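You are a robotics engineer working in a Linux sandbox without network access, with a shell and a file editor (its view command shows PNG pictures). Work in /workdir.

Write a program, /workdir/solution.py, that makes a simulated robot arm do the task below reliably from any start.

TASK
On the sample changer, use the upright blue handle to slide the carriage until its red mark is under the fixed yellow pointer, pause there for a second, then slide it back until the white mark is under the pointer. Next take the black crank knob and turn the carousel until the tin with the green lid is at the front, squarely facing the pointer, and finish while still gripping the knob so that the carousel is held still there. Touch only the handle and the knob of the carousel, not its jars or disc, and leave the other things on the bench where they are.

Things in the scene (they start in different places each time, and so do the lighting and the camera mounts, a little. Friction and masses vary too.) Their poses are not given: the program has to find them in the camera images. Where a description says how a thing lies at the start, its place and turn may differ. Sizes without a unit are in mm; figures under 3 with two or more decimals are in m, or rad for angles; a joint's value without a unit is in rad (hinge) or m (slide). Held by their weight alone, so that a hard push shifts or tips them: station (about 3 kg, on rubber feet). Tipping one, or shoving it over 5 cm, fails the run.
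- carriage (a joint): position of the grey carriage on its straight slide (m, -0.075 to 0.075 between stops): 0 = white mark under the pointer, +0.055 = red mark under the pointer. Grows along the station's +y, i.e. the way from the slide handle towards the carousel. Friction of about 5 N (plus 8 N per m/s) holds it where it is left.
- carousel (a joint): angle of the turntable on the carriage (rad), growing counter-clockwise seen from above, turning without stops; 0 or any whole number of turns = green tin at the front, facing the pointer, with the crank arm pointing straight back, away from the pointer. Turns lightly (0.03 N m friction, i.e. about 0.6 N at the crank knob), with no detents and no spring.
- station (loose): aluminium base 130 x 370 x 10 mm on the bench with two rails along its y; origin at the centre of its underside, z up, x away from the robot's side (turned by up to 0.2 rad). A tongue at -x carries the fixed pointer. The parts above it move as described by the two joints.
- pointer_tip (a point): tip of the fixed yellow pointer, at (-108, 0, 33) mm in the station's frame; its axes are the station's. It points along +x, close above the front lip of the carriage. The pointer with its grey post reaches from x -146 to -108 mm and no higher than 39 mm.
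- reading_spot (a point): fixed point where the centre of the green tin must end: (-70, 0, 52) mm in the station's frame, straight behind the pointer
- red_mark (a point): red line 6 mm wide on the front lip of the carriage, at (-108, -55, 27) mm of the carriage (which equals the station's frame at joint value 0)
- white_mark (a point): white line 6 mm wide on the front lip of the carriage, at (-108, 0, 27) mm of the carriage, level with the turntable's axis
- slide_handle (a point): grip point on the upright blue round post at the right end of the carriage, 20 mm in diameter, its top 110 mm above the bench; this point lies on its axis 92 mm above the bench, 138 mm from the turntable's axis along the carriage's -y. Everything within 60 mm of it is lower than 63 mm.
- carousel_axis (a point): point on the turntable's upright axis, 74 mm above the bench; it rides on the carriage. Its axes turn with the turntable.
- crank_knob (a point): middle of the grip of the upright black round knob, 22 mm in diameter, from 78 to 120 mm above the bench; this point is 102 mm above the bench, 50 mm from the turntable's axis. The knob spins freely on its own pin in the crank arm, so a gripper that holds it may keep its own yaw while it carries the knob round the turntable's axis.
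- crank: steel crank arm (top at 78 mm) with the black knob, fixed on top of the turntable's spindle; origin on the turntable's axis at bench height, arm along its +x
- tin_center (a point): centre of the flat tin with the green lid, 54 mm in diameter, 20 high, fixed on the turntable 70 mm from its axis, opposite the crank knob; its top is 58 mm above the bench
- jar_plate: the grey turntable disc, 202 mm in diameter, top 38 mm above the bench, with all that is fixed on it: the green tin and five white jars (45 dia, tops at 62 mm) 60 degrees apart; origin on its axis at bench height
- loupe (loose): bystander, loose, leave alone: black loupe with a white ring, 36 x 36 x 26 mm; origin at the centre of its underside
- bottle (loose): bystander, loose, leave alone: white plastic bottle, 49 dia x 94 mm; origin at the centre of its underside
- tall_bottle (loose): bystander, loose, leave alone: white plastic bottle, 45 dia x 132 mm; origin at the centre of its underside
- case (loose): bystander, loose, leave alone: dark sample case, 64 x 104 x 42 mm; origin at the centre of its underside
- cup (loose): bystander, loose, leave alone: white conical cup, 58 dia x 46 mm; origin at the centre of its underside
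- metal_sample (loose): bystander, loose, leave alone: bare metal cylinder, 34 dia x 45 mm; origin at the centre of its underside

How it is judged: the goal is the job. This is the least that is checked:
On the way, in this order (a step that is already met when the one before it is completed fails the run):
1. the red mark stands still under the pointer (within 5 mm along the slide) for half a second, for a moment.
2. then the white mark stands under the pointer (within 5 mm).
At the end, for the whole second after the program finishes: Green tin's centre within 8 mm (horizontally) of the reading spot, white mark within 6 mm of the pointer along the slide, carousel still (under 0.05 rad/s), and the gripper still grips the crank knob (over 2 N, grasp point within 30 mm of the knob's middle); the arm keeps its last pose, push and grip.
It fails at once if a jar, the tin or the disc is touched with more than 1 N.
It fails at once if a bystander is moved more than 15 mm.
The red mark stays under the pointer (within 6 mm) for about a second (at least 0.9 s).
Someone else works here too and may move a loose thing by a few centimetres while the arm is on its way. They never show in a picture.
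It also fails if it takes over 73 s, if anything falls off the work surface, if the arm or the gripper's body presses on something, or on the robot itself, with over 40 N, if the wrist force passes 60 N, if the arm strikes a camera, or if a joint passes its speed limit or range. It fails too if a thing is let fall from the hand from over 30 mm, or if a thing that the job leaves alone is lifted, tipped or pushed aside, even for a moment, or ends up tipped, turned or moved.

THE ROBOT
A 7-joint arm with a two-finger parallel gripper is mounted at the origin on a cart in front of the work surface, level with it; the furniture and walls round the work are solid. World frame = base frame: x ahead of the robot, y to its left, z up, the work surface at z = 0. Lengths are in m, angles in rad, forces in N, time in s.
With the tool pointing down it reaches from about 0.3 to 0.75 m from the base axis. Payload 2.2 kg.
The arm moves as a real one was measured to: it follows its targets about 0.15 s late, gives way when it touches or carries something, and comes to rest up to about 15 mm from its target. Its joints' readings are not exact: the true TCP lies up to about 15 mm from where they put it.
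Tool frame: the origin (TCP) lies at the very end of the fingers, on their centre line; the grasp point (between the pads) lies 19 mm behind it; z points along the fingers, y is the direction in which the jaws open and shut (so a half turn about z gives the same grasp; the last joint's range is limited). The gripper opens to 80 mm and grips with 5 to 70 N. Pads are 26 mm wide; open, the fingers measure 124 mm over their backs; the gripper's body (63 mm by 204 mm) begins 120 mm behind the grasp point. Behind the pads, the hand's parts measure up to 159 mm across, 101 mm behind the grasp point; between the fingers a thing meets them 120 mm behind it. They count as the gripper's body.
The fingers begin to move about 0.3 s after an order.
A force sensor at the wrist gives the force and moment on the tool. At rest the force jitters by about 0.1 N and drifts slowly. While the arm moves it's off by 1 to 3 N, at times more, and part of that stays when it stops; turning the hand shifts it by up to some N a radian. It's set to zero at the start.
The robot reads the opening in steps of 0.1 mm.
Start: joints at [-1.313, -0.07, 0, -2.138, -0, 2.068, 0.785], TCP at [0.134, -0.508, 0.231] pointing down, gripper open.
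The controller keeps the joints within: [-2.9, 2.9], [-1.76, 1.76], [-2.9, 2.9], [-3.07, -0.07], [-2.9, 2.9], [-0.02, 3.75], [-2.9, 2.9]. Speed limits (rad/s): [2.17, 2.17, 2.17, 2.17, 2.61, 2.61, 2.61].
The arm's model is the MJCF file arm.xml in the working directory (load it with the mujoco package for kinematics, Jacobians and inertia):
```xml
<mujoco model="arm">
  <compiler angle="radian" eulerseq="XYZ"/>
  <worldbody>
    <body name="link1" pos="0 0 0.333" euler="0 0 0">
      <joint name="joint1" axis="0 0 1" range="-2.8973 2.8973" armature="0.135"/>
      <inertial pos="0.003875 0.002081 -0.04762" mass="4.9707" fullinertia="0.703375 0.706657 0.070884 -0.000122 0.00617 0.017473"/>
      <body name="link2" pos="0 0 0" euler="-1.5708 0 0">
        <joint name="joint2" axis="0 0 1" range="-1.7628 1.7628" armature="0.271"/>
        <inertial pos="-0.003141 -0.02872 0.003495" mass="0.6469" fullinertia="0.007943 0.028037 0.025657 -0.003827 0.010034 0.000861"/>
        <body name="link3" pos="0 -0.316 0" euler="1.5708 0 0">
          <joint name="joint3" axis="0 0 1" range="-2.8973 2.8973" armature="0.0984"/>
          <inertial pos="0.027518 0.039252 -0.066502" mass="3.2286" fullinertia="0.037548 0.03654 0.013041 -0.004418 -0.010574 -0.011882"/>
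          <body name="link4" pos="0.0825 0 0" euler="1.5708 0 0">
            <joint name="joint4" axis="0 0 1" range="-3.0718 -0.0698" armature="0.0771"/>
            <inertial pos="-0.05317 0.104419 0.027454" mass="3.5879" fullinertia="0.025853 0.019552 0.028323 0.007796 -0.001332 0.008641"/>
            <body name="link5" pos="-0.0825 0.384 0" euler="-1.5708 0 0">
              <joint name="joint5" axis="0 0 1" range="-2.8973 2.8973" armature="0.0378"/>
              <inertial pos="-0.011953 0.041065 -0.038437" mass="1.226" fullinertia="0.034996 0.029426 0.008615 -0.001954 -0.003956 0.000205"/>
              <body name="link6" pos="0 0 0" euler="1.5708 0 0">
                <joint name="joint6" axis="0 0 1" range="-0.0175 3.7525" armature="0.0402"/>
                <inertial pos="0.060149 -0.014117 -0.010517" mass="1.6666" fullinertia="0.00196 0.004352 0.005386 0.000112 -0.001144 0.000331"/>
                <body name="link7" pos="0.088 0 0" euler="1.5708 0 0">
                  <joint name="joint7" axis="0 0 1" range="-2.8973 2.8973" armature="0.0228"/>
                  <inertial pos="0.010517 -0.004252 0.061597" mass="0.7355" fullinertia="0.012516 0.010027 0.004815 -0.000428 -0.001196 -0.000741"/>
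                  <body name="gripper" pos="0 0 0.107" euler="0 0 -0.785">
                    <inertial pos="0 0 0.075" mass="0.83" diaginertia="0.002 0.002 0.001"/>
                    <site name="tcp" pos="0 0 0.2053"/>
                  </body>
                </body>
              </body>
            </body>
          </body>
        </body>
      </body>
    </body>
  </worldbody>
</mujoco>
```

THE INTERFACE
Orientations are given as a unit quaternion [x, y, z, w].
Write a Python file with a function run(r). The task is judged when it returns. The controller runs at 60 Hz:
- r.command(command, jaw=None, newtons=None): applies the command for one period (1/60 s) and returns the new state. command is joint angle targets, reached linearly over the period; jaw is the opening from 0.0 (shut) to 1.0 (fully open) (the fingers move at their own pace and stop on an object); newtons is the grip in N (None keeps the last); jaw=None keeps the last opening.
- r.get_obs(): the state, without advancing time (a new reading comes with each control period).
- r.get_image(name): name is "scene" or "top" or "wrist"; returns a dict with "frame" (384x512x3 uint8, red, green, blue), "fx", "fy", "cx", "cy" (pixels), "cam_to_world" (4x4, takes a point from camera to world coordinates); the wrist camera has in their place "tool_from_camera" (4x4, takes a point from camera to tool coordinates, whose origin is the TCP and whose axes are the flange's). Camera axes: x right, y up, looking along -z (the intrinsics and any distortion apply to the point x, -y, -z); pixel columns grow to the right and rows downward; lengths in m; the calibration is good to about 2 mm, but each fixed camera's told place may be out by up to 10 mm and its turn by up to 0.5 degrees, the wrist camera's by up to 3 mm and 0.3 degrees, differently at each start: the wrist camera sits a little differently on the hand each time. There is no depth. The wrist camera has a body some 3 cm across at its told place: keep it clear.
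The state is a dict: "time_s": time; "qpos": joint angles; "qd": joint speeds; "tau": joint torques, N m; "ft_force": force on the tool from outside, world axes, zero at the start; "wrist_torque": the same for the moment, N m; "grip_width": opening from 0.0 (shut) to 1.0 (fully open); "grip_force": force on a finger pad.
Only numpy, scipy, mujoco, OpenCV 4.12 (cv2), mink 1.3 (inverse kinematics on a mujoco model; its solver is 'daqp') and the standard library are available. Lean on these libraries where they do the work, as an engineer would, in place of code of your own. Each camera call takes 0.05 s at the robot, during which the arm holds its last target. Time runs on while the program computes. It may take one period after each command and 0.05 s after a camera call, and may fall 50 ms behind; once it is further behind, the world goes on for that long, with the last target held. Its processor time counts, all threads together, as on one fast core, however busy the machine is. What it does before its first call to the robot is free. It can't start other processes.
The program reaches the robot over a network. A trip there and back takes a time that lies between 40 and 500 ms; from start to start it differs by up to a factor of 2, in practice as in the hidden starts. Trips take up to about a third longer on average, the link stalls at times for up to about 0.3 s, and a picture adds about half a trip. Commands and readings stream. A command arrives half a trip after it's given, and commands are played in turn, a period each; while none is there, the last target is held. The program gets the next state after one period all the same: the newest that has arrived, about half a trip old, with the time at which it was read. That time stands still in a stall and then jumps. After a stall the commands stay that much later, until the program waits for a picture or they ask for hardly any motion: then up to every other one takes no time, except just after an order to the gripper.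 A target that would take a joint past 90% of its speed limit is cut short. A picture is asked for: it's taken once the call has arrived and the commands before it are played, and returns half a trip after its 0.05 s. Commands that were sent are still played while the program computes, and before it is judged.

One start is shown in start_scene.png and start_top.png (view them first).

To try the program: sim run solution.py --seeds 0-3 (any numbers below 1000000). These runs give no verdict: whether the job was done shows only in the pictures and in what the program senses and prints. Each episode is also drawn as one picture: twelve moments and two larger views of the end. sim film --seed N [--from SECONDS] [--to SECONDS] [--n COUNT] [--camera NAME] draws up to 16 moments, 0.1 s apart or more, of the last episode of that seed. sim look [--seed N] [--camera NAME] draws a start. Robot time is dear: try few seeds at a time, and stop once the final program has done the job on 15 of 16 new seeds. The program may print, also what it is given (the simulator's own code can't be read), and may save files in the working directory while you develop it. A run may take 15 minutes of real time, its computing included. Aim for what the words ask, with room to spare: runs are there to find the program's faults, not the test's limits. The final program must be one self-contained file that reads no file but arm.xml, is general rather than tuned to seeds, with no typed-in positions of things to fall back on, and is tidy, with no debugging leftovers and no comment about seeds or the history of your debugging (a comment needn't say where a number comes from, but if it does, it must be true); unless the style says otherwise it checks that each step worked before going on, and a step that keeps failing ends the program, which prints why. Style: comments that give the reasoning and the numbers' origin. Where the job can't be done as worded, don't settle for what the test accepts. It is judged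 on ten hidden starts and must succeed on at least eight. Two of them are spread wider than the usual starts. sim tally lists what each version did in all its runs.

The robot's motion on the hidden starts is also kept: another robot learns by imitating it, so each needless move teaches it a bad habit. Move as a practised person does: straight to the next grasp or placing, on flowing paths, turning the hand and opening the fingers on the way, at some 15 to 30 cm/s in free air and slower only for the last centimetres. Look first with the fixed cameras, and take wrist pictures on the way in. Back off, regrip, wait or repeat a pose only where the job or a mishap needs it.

View /workdir/start_scene.png

View /workdir/start_top.png

```bash
cd /workdir; ls -la; sim --help; sim run --help; sim look --help; sim film --help; nproc; python -V
```

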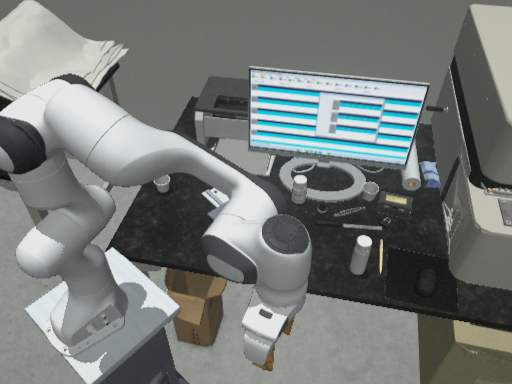

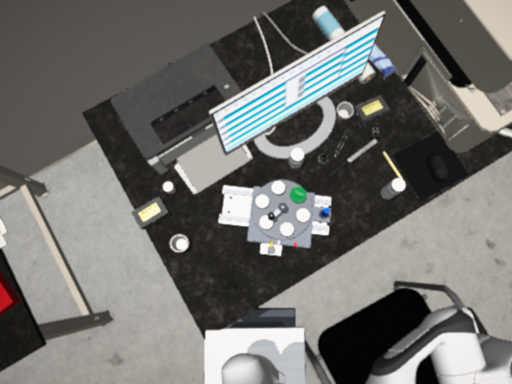

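```text
total 600
drwxr-xr-x  3 agent agent   4096 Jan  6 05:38 .
drwxr-xr-x 23 root  root    4096 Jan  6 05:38 ..
-rw-r--r--  1 agent agent   2540 Jan  1  1970 arm.xml
drwxr-xr-x  2 agent agent   4096 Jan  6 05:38 pics
-rw-r--r--  1 agent agent 305298 Jan  1  1970 start_scene.png
-rw-r--r--  1 agent agent 289731 Jan  1  1970 start_top.png
usage: sim [-h] {run,look,film,tally} ...

positional arguments:
  {run,look,film,tally}

options:
  -h, --help            show this help message and exit
usage: sim run [-h] [--seeds SEEDS] [--film] program

positional arguments:
  program

options:
  -h, --help     show this help message and exit
  --seeds SEEDS
  --film
usage: sim look [-h] [--seed SEED] [--camera CAMERA]

options:
  -h, --help       show this help message and exit
  --seed SEED
  --camera CAMERA
usage: sim film [-h] [--seed SEED] [--from START] [--to STOP] [--n N]
                [--camera CAMERA]

options:
  -h, --help       show this help message and exit
  --seed SEED
  --from START
  --to STOP
  --n N
  --camera CAMERA
4
Python 3.13.15
```

```bash
cd /workdir; mkdir -p dev; cat > dev/grab.py <<'E'
import numpy as np, pickle, time
def run(r):
    d={n:r.get_image(n) for n in ("top","scene","wrist")}
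    d['obs']=r.get_obs()
    np.set_printoptions(precision=4,suppress=True)
    for n in ("top","scene","wrist"):
        print(n,{k:v for k,v in d[n].items() if k!='frame'})
    print(d['obs'])
    pickle.dump(d,open('dev/start_%d.pkl'%(time.time()*1000),'wb'))
E
sim run dev/grab.py --seeds 0-1; ls dev pics; sim look --seed 2; sim look --seed 3 --camera top; sim tally
```

```text
seed 0: ran (1.78 s)
  peaks (forces smoothed over 0.04 s; joint_speed as a share of its limit): {'wrist_N': 0.08, 'joint_speed': 0.0}
  printed:
    top {'fx': 429.4668405384937, 'fy': 429.4668405384937, 'cx': 264.25741666012806, 'cy': 192.1922406126286, 'cam_to_world': array([[-0.0003,  0.9827, -0.1854,  0.3155],
           [-1.    ,  0.0001,  0.002 , -0.0378],
           [ 0.002 ,  0.1854,  0.9827,  1.4153],
           [ 0.    ,  0.    ,  0.    ,  1.    ]])}
    scene {'fx': 451.42272829570106, 'fy': 451.42272829570106, 'cx': 248.34356444494526, 'cy': 185.83771524753925, 'cam_to_world': array([[ 0.6733,  0.5252, -0.5205, -0.2211],
           [-0.7389,  0.4513, -0.5004, -0.7978],
           [-0.0279,  0.7214,  0.6919,  1.095 ],
           [ 0.    ,  0.    ,  0.    ,  1.    ]])}
    wrist {'fx': 277.1138417246027, 'fy': 277.1138417246027, 'cx': 255.34307318891842, 'cy': 189.99330553986437, 'tool_from_camera': array([[-0.0007,  0.9681,  0.2504,  0.074 ],
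           [ 1.    ,  0.0007,  0.0002,  0.0241],
           [ 0.    ,  0.2504, -0.9681, -0.1859],
           [ 0.    ,  0.    ,  0.    ,  1.    ]])}
    {'time_s': 0.4583, 'qpos': array([-1.313 , -0.0666,  0.    , -2.1374, -0.    ,  2.068 ,  0.785 ]), 'qd': array([-0.0008,  0.0018, -0.0005,  0.0004, -0.0007, -0.0004,  0.0004]), 'tau': array([  0.0013, -28.8614,  -0.0564,  23.0608,   0.5846,   2.4738,
            -0.0456]), 'ft_force': array([ 0.0256, -0.1325,  0.0113]), 'wrist_torque': array([-0.0102,  0.0016, -0.0016]), 'grip_force': 0.0, 'grip_width': 1.0}
seed 1: ran (1.79 s)
  peaks (forces smoothed over 0.04 s; joint_speed as a share of its limit): {'wrist_N': 0.08, 'joint_speed': 0.0}
  printed:
    top {'fx': 429.4668405384937, 'fy': 429.4668405384937, 'cx': 264.25741666012806, 'cy': 192.1922406126286, 'cam_to_world': array([[-0.0189,  0.9866, -0.1623,  0.3103],
           [-0.9998, -0.0186,  0.0038, -0.047 ],
           [ 0.0007,  0.1623,  0.9867,  1.4077],
           [ 0.    ,  0.    ,  0.    ,  1.    ]])}
    scene {'fx': 451.42272829570106, 'fy': 451.42272829570106, 'cx': 248.34356444494526, 'cy': 185.83771524753925, 'cam_to_world': array([[ 0.6842,  0.502 , -0.529 , -0.2032],
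           [-0.7293,  0.4671, -0.5   , -0.7783],
           [-0.0039,  0.7278,  0.6857,  1.0938],
           [ 0.    ,  0.    ,  0.    ,  1.    ]])}
    wrist {'fx': 277.1138417246027, 'fy': 277.1138417246027, 'cx': 255.34307318891842, 'cy': 189.99330553986437, 'tool_from_camera': array([[-0.0007,  0.9681,  0.2504,  0.074 ],
           [ 1.    ,  0.0007,  0.0002,  0.0241],
           [ 0.    ,  0.2504, -0.9681, -0.1859],
           [ 0.    ,  0.    ,  0.    ,  1.    ]])}
    {'time_s': 0.45, 'qpos': array([-1.313 , -0.0666,  0.    , -2.1374, -0.    ,  2.068 ,  0.785 ]), 'qd': array([-0.    ,  0.0007, -0.0013, -0.0001,  0.    , -0.0005,  0.    ]), 'tau': array([ -0.007 , -28.8499,  -0.0596,  23.0545,   0.5713,   2.4777,
            -0.0416]), 'ft_force': array([-0.0051, -0.0411,  0.136 ]), 'wrist_torque': array([ 0.0022, -0.0025,  0.0023]), 'grip_force': 0.0, 'grip_width': 1.0}
2 run
dev:
grab.py
start_1799215502573.pkl
start_1799215502614.pkl

pics:
picture: /workdir/pics/look_1.png
picture: /workdir/pics/look_2.png
version 1, dev/grab.py: 2 runs, on seeds 0-1; peak wrist force 0 N, highest fall 0 mm, largest shift of a thing to be left alone 0 mm
The program as it stands hasn't run.
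```

View /workdir/pics/look_1.png

View /workdir/pics/look_2.png

```bash
cd /workdir; cat > dev/v.py <<'E'
import pickle,glob,cv2,numpy as np
rows=[]
for f in sorted(glob.glob('dev/start_*.pkl')):
    d=pickle.load(open(f,'rb'))
    t=d['top']['frame'][130:290,190:370]
    rows.append(np.hstack([cv2.resize(t,None,fx=4,fy=4,interpolation=cv2.INTER_CUBIC),cv2.resize(d['wrist']['frame'],(853,640))]))
cv2.imwrite('dev/a.png',np.vstack(rows)[...,::-1])
E
python dev/v.py
```

View /workdir/dev/a.png

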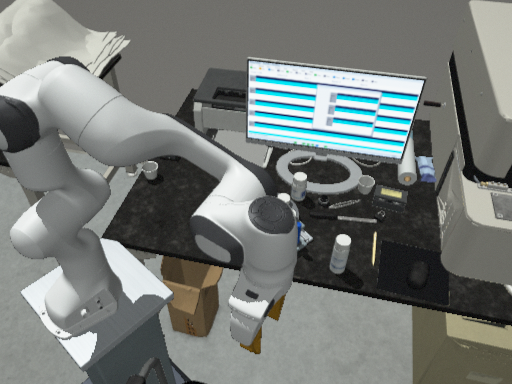

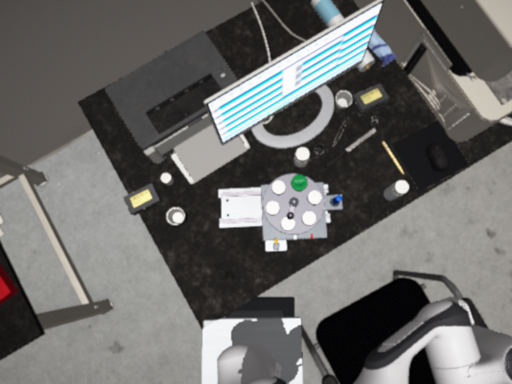

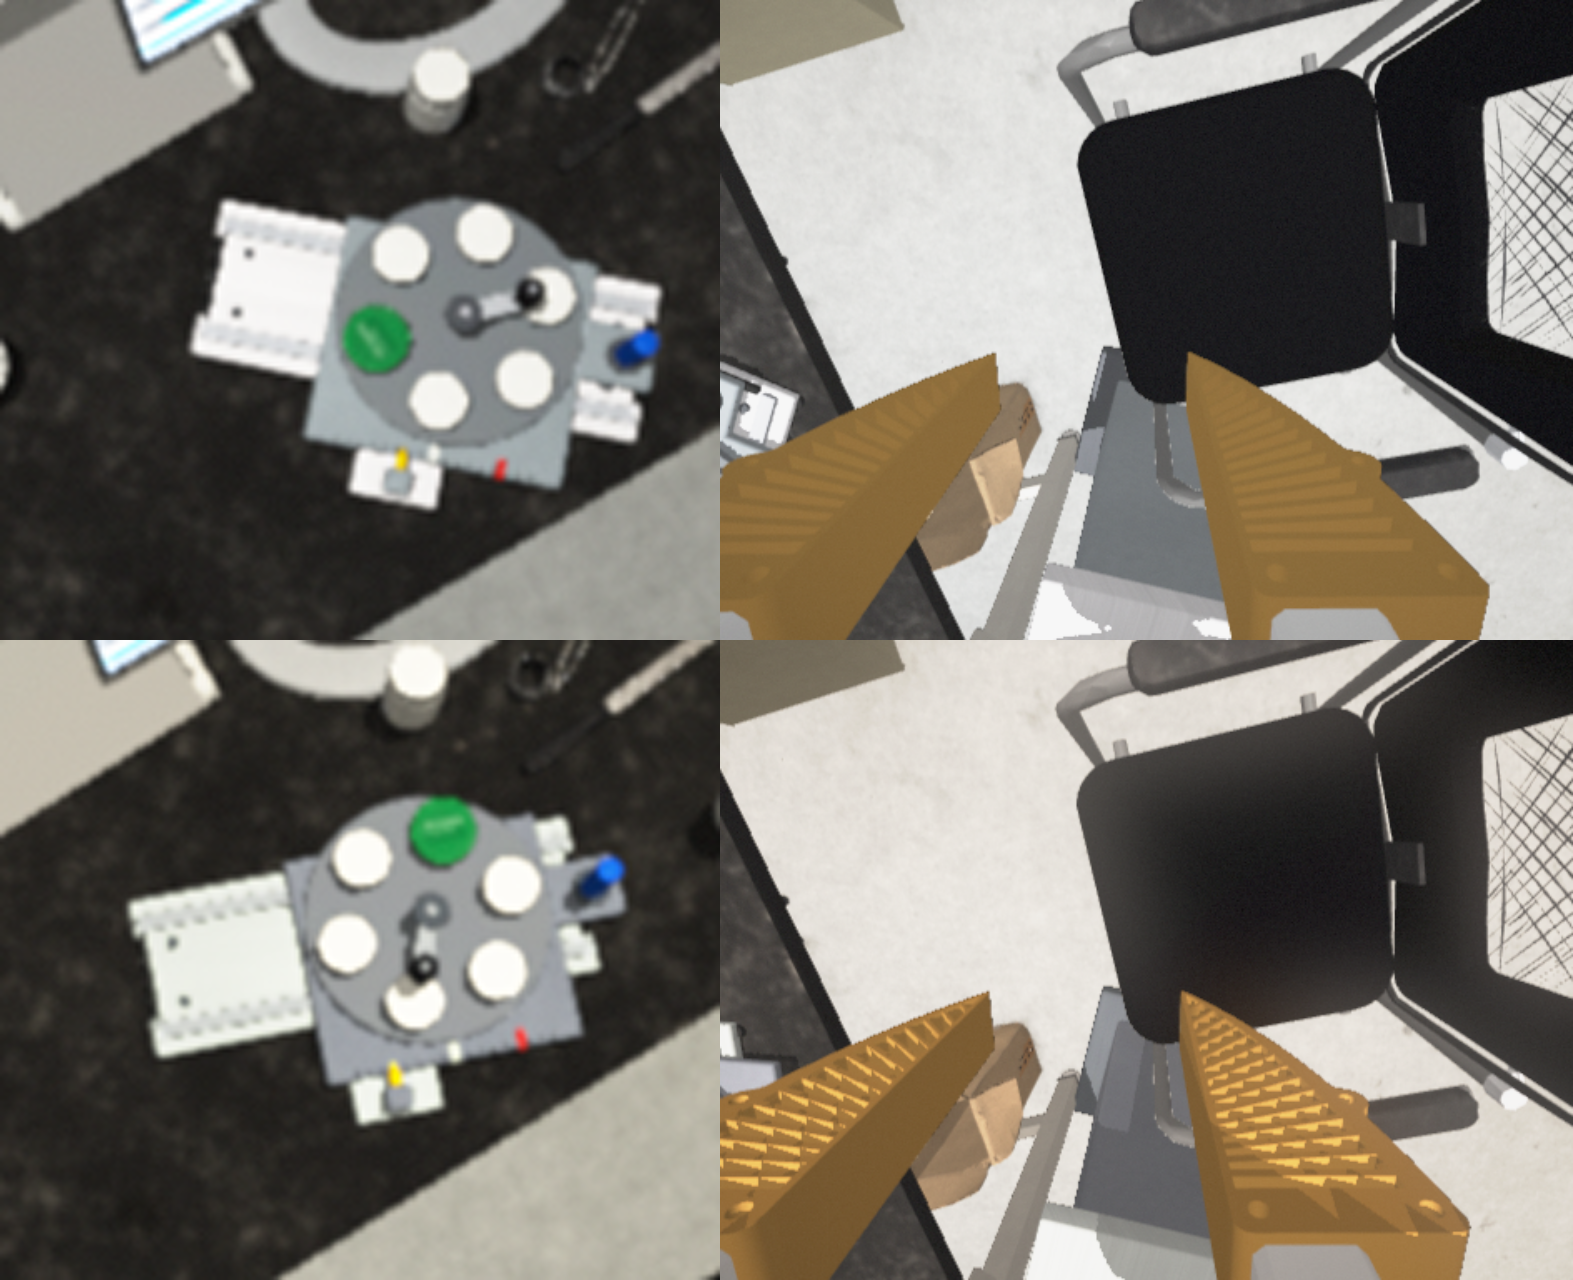

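```bash
cd /workdir; mkdir -p dev/tops; for s in $(seq 10 33); do p=$(sim look --seed $s --camera top | awk '{print $2}'); cp $p dev/tops/$s.png; done
cat > dev/v.py <<'E'
import pickle,glob,cv2,numpy as np
ims=[cv2.resize(cv2.imread(f)[110:290,160:410],None,fx=1.5,fy=1.5) for f in sorted(glob.glob('dev/tops/*.png'))]
cv2.imwrite('dev/a.png',np.vstack([np.hstack(ims[i:i+4]) for i in range(0,24,4)]))
d=pickle.load(open(sorted(glob.glob('dev/start_*.pkl'))[0],'rb'))
cv2.imwrite('dev/b.png',cv2.resize(np.hstack([d['top']['frame'],d['scene']['frame']]),None,fx=2,fy=2)[...,::-1])
E
python dev/v.py
```

View /workdir/dev/a.png

View /workdir/dev/b.png

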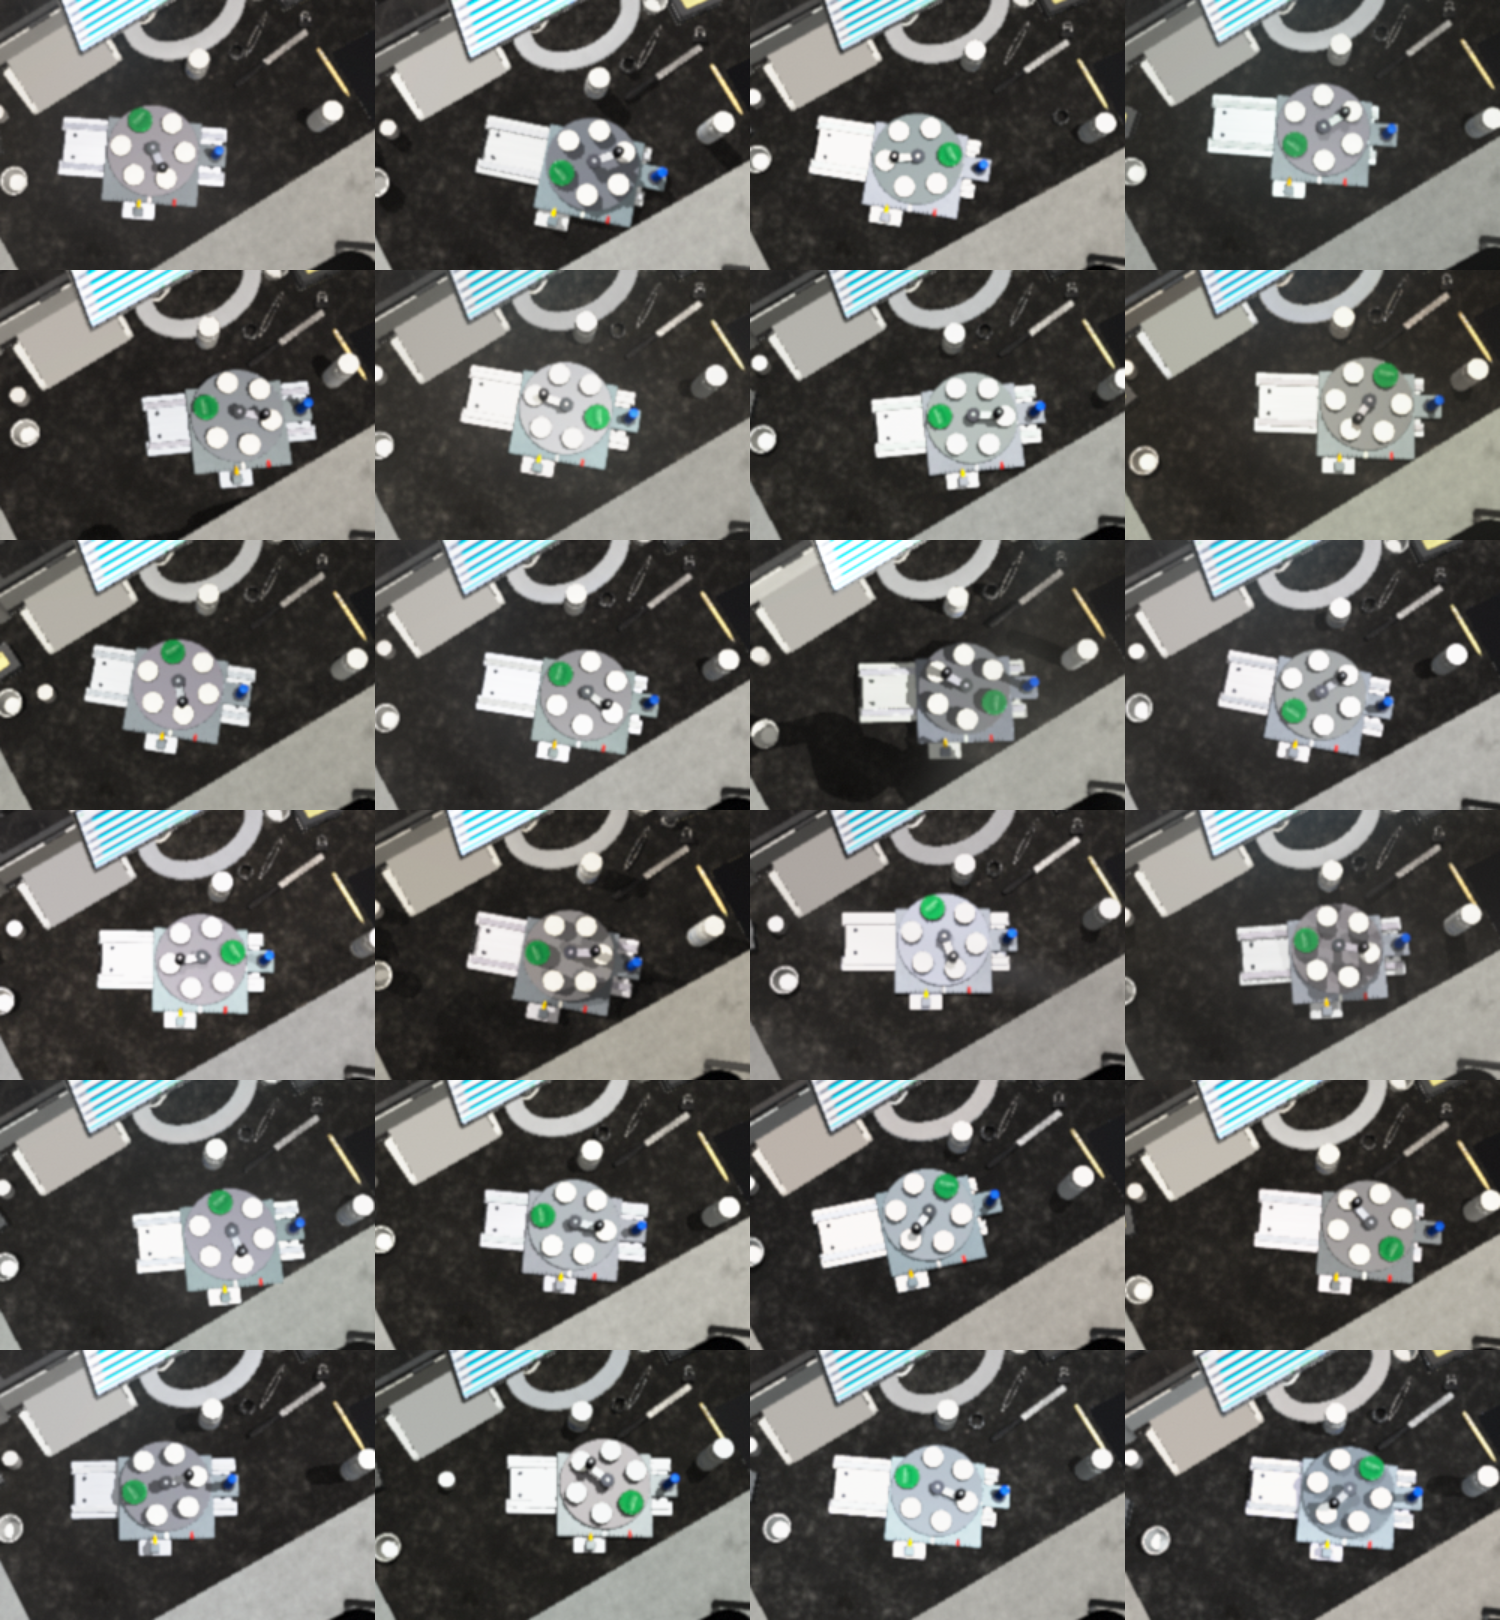

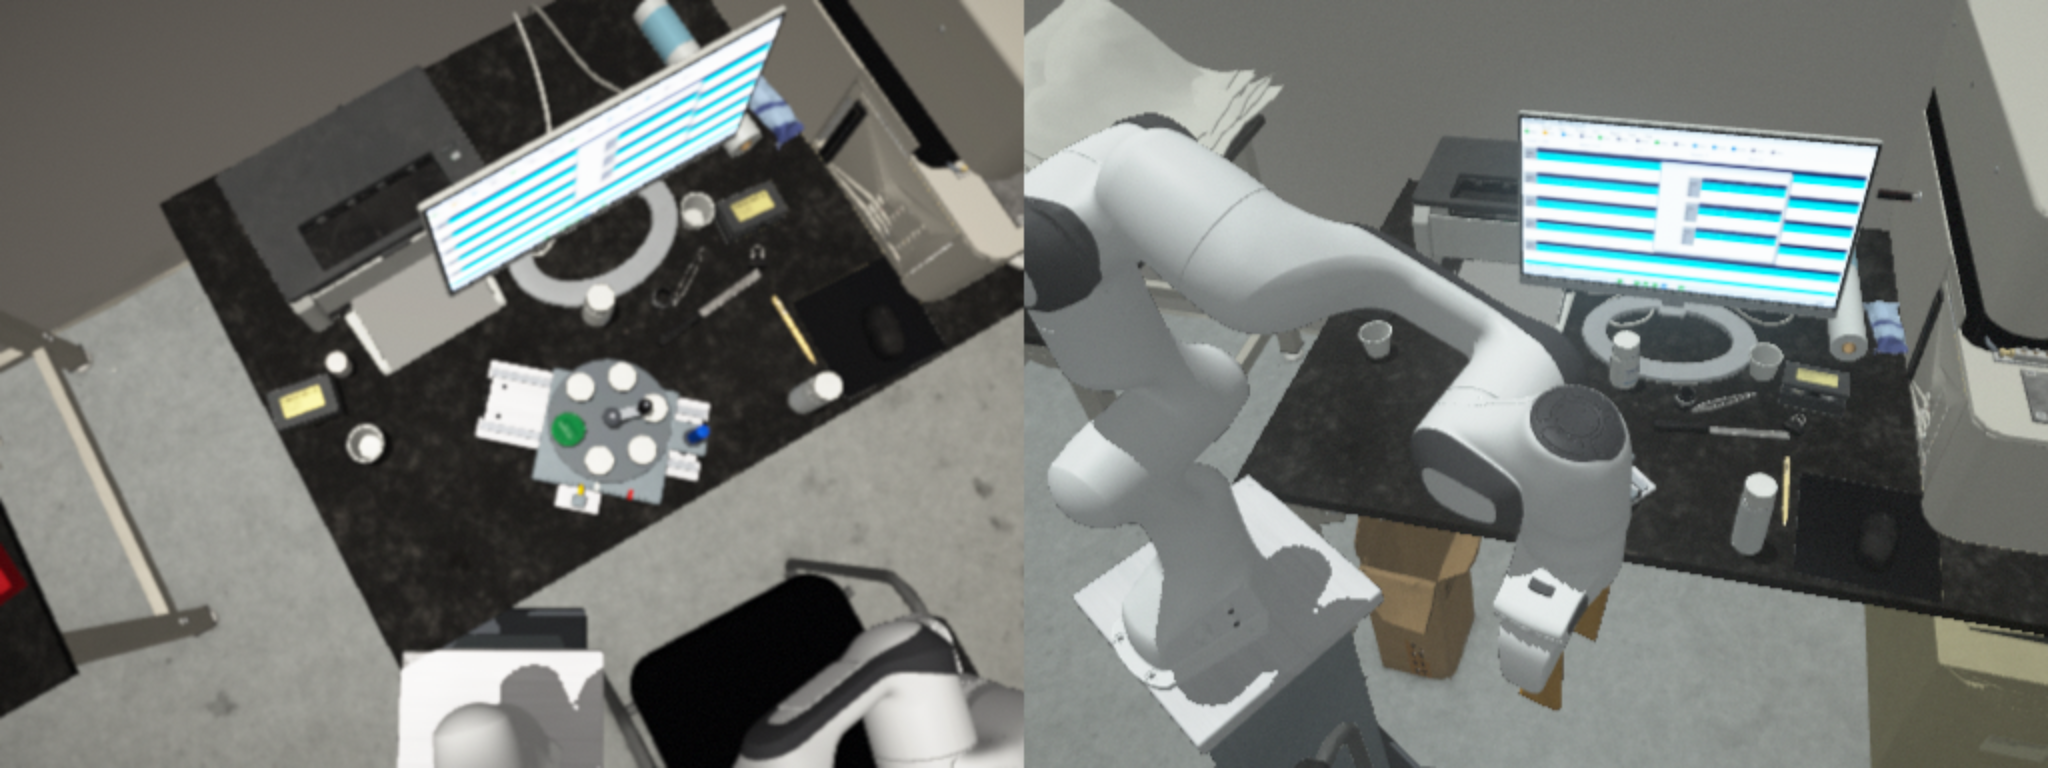

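```bash
cd /workdir; cat > dev/t.py <<'E'
import pickle,glob,cv2,numpy as np
np.set_printoptions(precision=3,suppress=True,linewidth=200)
d=pickle.load(open(sorted(glob.glob('dev/start_*.pkl'))[0],'rb'))
def ray(c,u,v):
    T=c['cam_to_world'];w=T[:3,:3]@[(u-c['cx'])/c['fx'],-(v-c['cy'])/c['fy'],-1];return T[:3,3],w/np.linalg.norm(w)
def tri(a,b):
    A=0;B=0
    for o,w in (ray(d['top'],a[0]/2,a[1]/2),ray(d['scene'],b[0]/2-512,b[1]/2)):
        M=np.eye(3)-np.outer(w,w);A=A+M;B=B+M@o
    return np.linalg.solve(A,B)
print(tri((420,208),(1520,112)),tri((450,295),(1520,280)),tri((785,8),(1880,142)),tri((828,386),(1761,486)),tri((600,298),(1626,342)))
def pl(u,v,z):
    o,w=ray(d['top'],u,v);return o+w*(z-o[2])/w[2]
for f in sorted(glob.glob('dev/tops/*.png')):
    im=cv2.imread(f);h=cv2.cvtColor(im,cv2.COLOR_BGR2HSV);H,S,V=[h[...,i].astype(int) for i in range(3)]
    out=[];g=None
    for n,m,z in (('g',(H>55)&(H<85)&(S>100)&(V>50),.058),('b',(H>102)&(H<125)&(S>140)&(V>60),.095),('r',((H<8)|(H>170))&(S>80)&(V>80),.027),('y',(H>18)&(H<36)&(S>80)&(V>100),.036)):
        k,l,st,c=cv2.connectedComponentsWithStats(m.astype('u1'))
        for i in 1+np.argsort(-st[1:,4]):
            p=pl(*c[i],z)
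            if g is None:g=p
            if n=='g' or np.linalg.norm(p-g)<.26: out.append(f"{n}{st[i,4]} {p[:2]} S{S[l==i].max()}")
    print(f[-6:-4],im.shape[0],*out)
E
python dev/t.py
```

```text
[0.728 0.094 0.41 ] [0.708 0.086 0.094] [ 1.003 -0.373  0.407] [ 0.555 -0.497  0.127] [ 0.706 -0.154  0.087]
10 384 g198 [ 0.58  -0.004] S184 b42 [ 0.505 -0.166] S209 r15 [ 0.405 -0.078] S169 y16 [ 0.403 -0.002] S255
11 384 g231 [ 0.466 -0.104] S222 b73 [ 0.46  -0.303] S246 r13 [ 0.368 -0.202] S187 y20 [ 0.384 -0.086] S255
12 384 g209 [ 0.506 -0.131] S228 b42 [ 0.476 -0.194] S248 r11 [ 0.382 -0.099] S175 y14 [0.391 0.003] S255
13 384 g203 [ 0.527 -0.068] S182 b55 [ 0.55  -0.264] S212 r15 [ 0.449 -0.176] S176 y15 [ 0.449 -0.056] S252
14 384 g219 [ 0.543 -0.144] S220 b76 [ 0.541 -0.349] S249 r14 [ 0.423 -0.281] S206 y18 [ 0.408 -0.209] S255
15 384 g206 [ 0.522 -0.179] S189 b42 [ 0.522 -0.249] S200 r12 [ 0.425 -0.148] S147 y17 [ 0.434 -0.054] S233
16 384 g214 [ 0.523 -0.11 ] S229 b63 [ 0.535 -0.313] S255 r13 [ 0.419 -0.245] S205 y18 [ 0.404 -0.159] S255
17 384 g217 [ 0.612 -0.265] S184 b54 [ 0.548 -0.363] S211 r15 [ 0.44  -0.276] S168 y127 [ 0.699 -0.471] S122 y16 [ 0.438 -0.163] S229
18 384 g200 [ 0.599 -0.075] S217 b46 [ 0.507 -0.216] S241 r12 [ 0.415 -0.122] S177 y17 [ 0.419 -0.051] S255
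19 384 g204 [ 0.55  -0.102] S206 b54 [ 0.487 -0.289] S239 r14 [ 0.392 -0.194] S178 y15 [ 0.401 -0.088] S248
20 384 g201 [ 0.489 -0.225] S154 b44 [ 0.524 -0.301] S205 r10 [ 0.414 -0.222] S156 y19 [ 0.404 -0.122] S213
21 384 g209 [ 0.471 -0.066] S190 b52 [ 0.483 -0.255] S226 r12 [ 0.392 -0.156] S182 y16 [ 0.401 -0.068] S255
22 384 g205 [ 0.532 -0.202] S224 b57 [ 0.516 -0.269] S247 r13 [ 0.411 -0.187] S181 y15 [ 0.405 -0.091] S255
23 384 g209 [ 0.531 -0.053] S214 b67 [ 0.502 -0.253] S244 r16 [ 0.413 -0.154] S190 y19 [ 0.421 -0.067] S255
24 384 g215 [ 0.63  -0.095] S228 b42 [ 0.565 -0.259] S240 r11 [ 0.452 -0.175] S170 y13 [ 0.445 -0.082] S255
25 384 g205 [ 0.557 -0.092] S179 b55 [ 0.552 -0.293] S216 r13 [ 0.439 -0.22 ] S165 y16 [ 0.427 -0.136] S250
26 384 g207 [ 0.576 -0.176] S195 b56 [ 0.522 -0.333] S208 r13 [ 0.406 -0.263] S166 y14 [ 0.391 -0.184] S255
27 384 g204 [ 0.547 -0.064] S225 b54 [ 0.515 -0.262] S238 r15 [ 0.417 -0.175] S198 y16 [ 0.417 -0.102] S255
28 384 g216 [ 0.611 -0.125] S227 b65 [ 0.58  -0.221] S252 r16 [ 0.456 -0.163] S198 y16 [ 0.424 -0.049] S255
29 384 g214 [ 0.475 -0.272] S221 b66 [ 0.514 -0.361] S248 r16 [ 0.414 -0.271] S208 y20 [ 0.417 -0.156] S255
30 384 g214 [0.532 0.008] S193 b52 [ 0.55  -0.193] S235 r12 [ 0.442 -0.116] S176 y15 [ 0.432 -0.036] S255
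31 384 g208 [ 0.509 -0.251] S226 b58 [ 0.553 -0.334] S247 r10 [ 0.443 -0.252] S167 y14 [ 0.439 -0.166] S255
32 384 g207 [ 0.567 -0.041] S233 b53 [ 0.526 -0.238] S250 r11 [ 0.425 -0.15 ] S163 y14 [ 0.426 -0.046] S255
33 384 g231 [ 0.585 -0.233] S230 b60 [ 0.523 -0.318] S248 r11 [ 0.42  -0.229] S165 y26 [ 0.646 -0.478] S97 y14 [ 0.423 -0.136] S255 y1 [ 0.702 -0.445] S88 y1 [ 0.709 -0.442] S88 y1 [ 0.691 -0.452] S86
```

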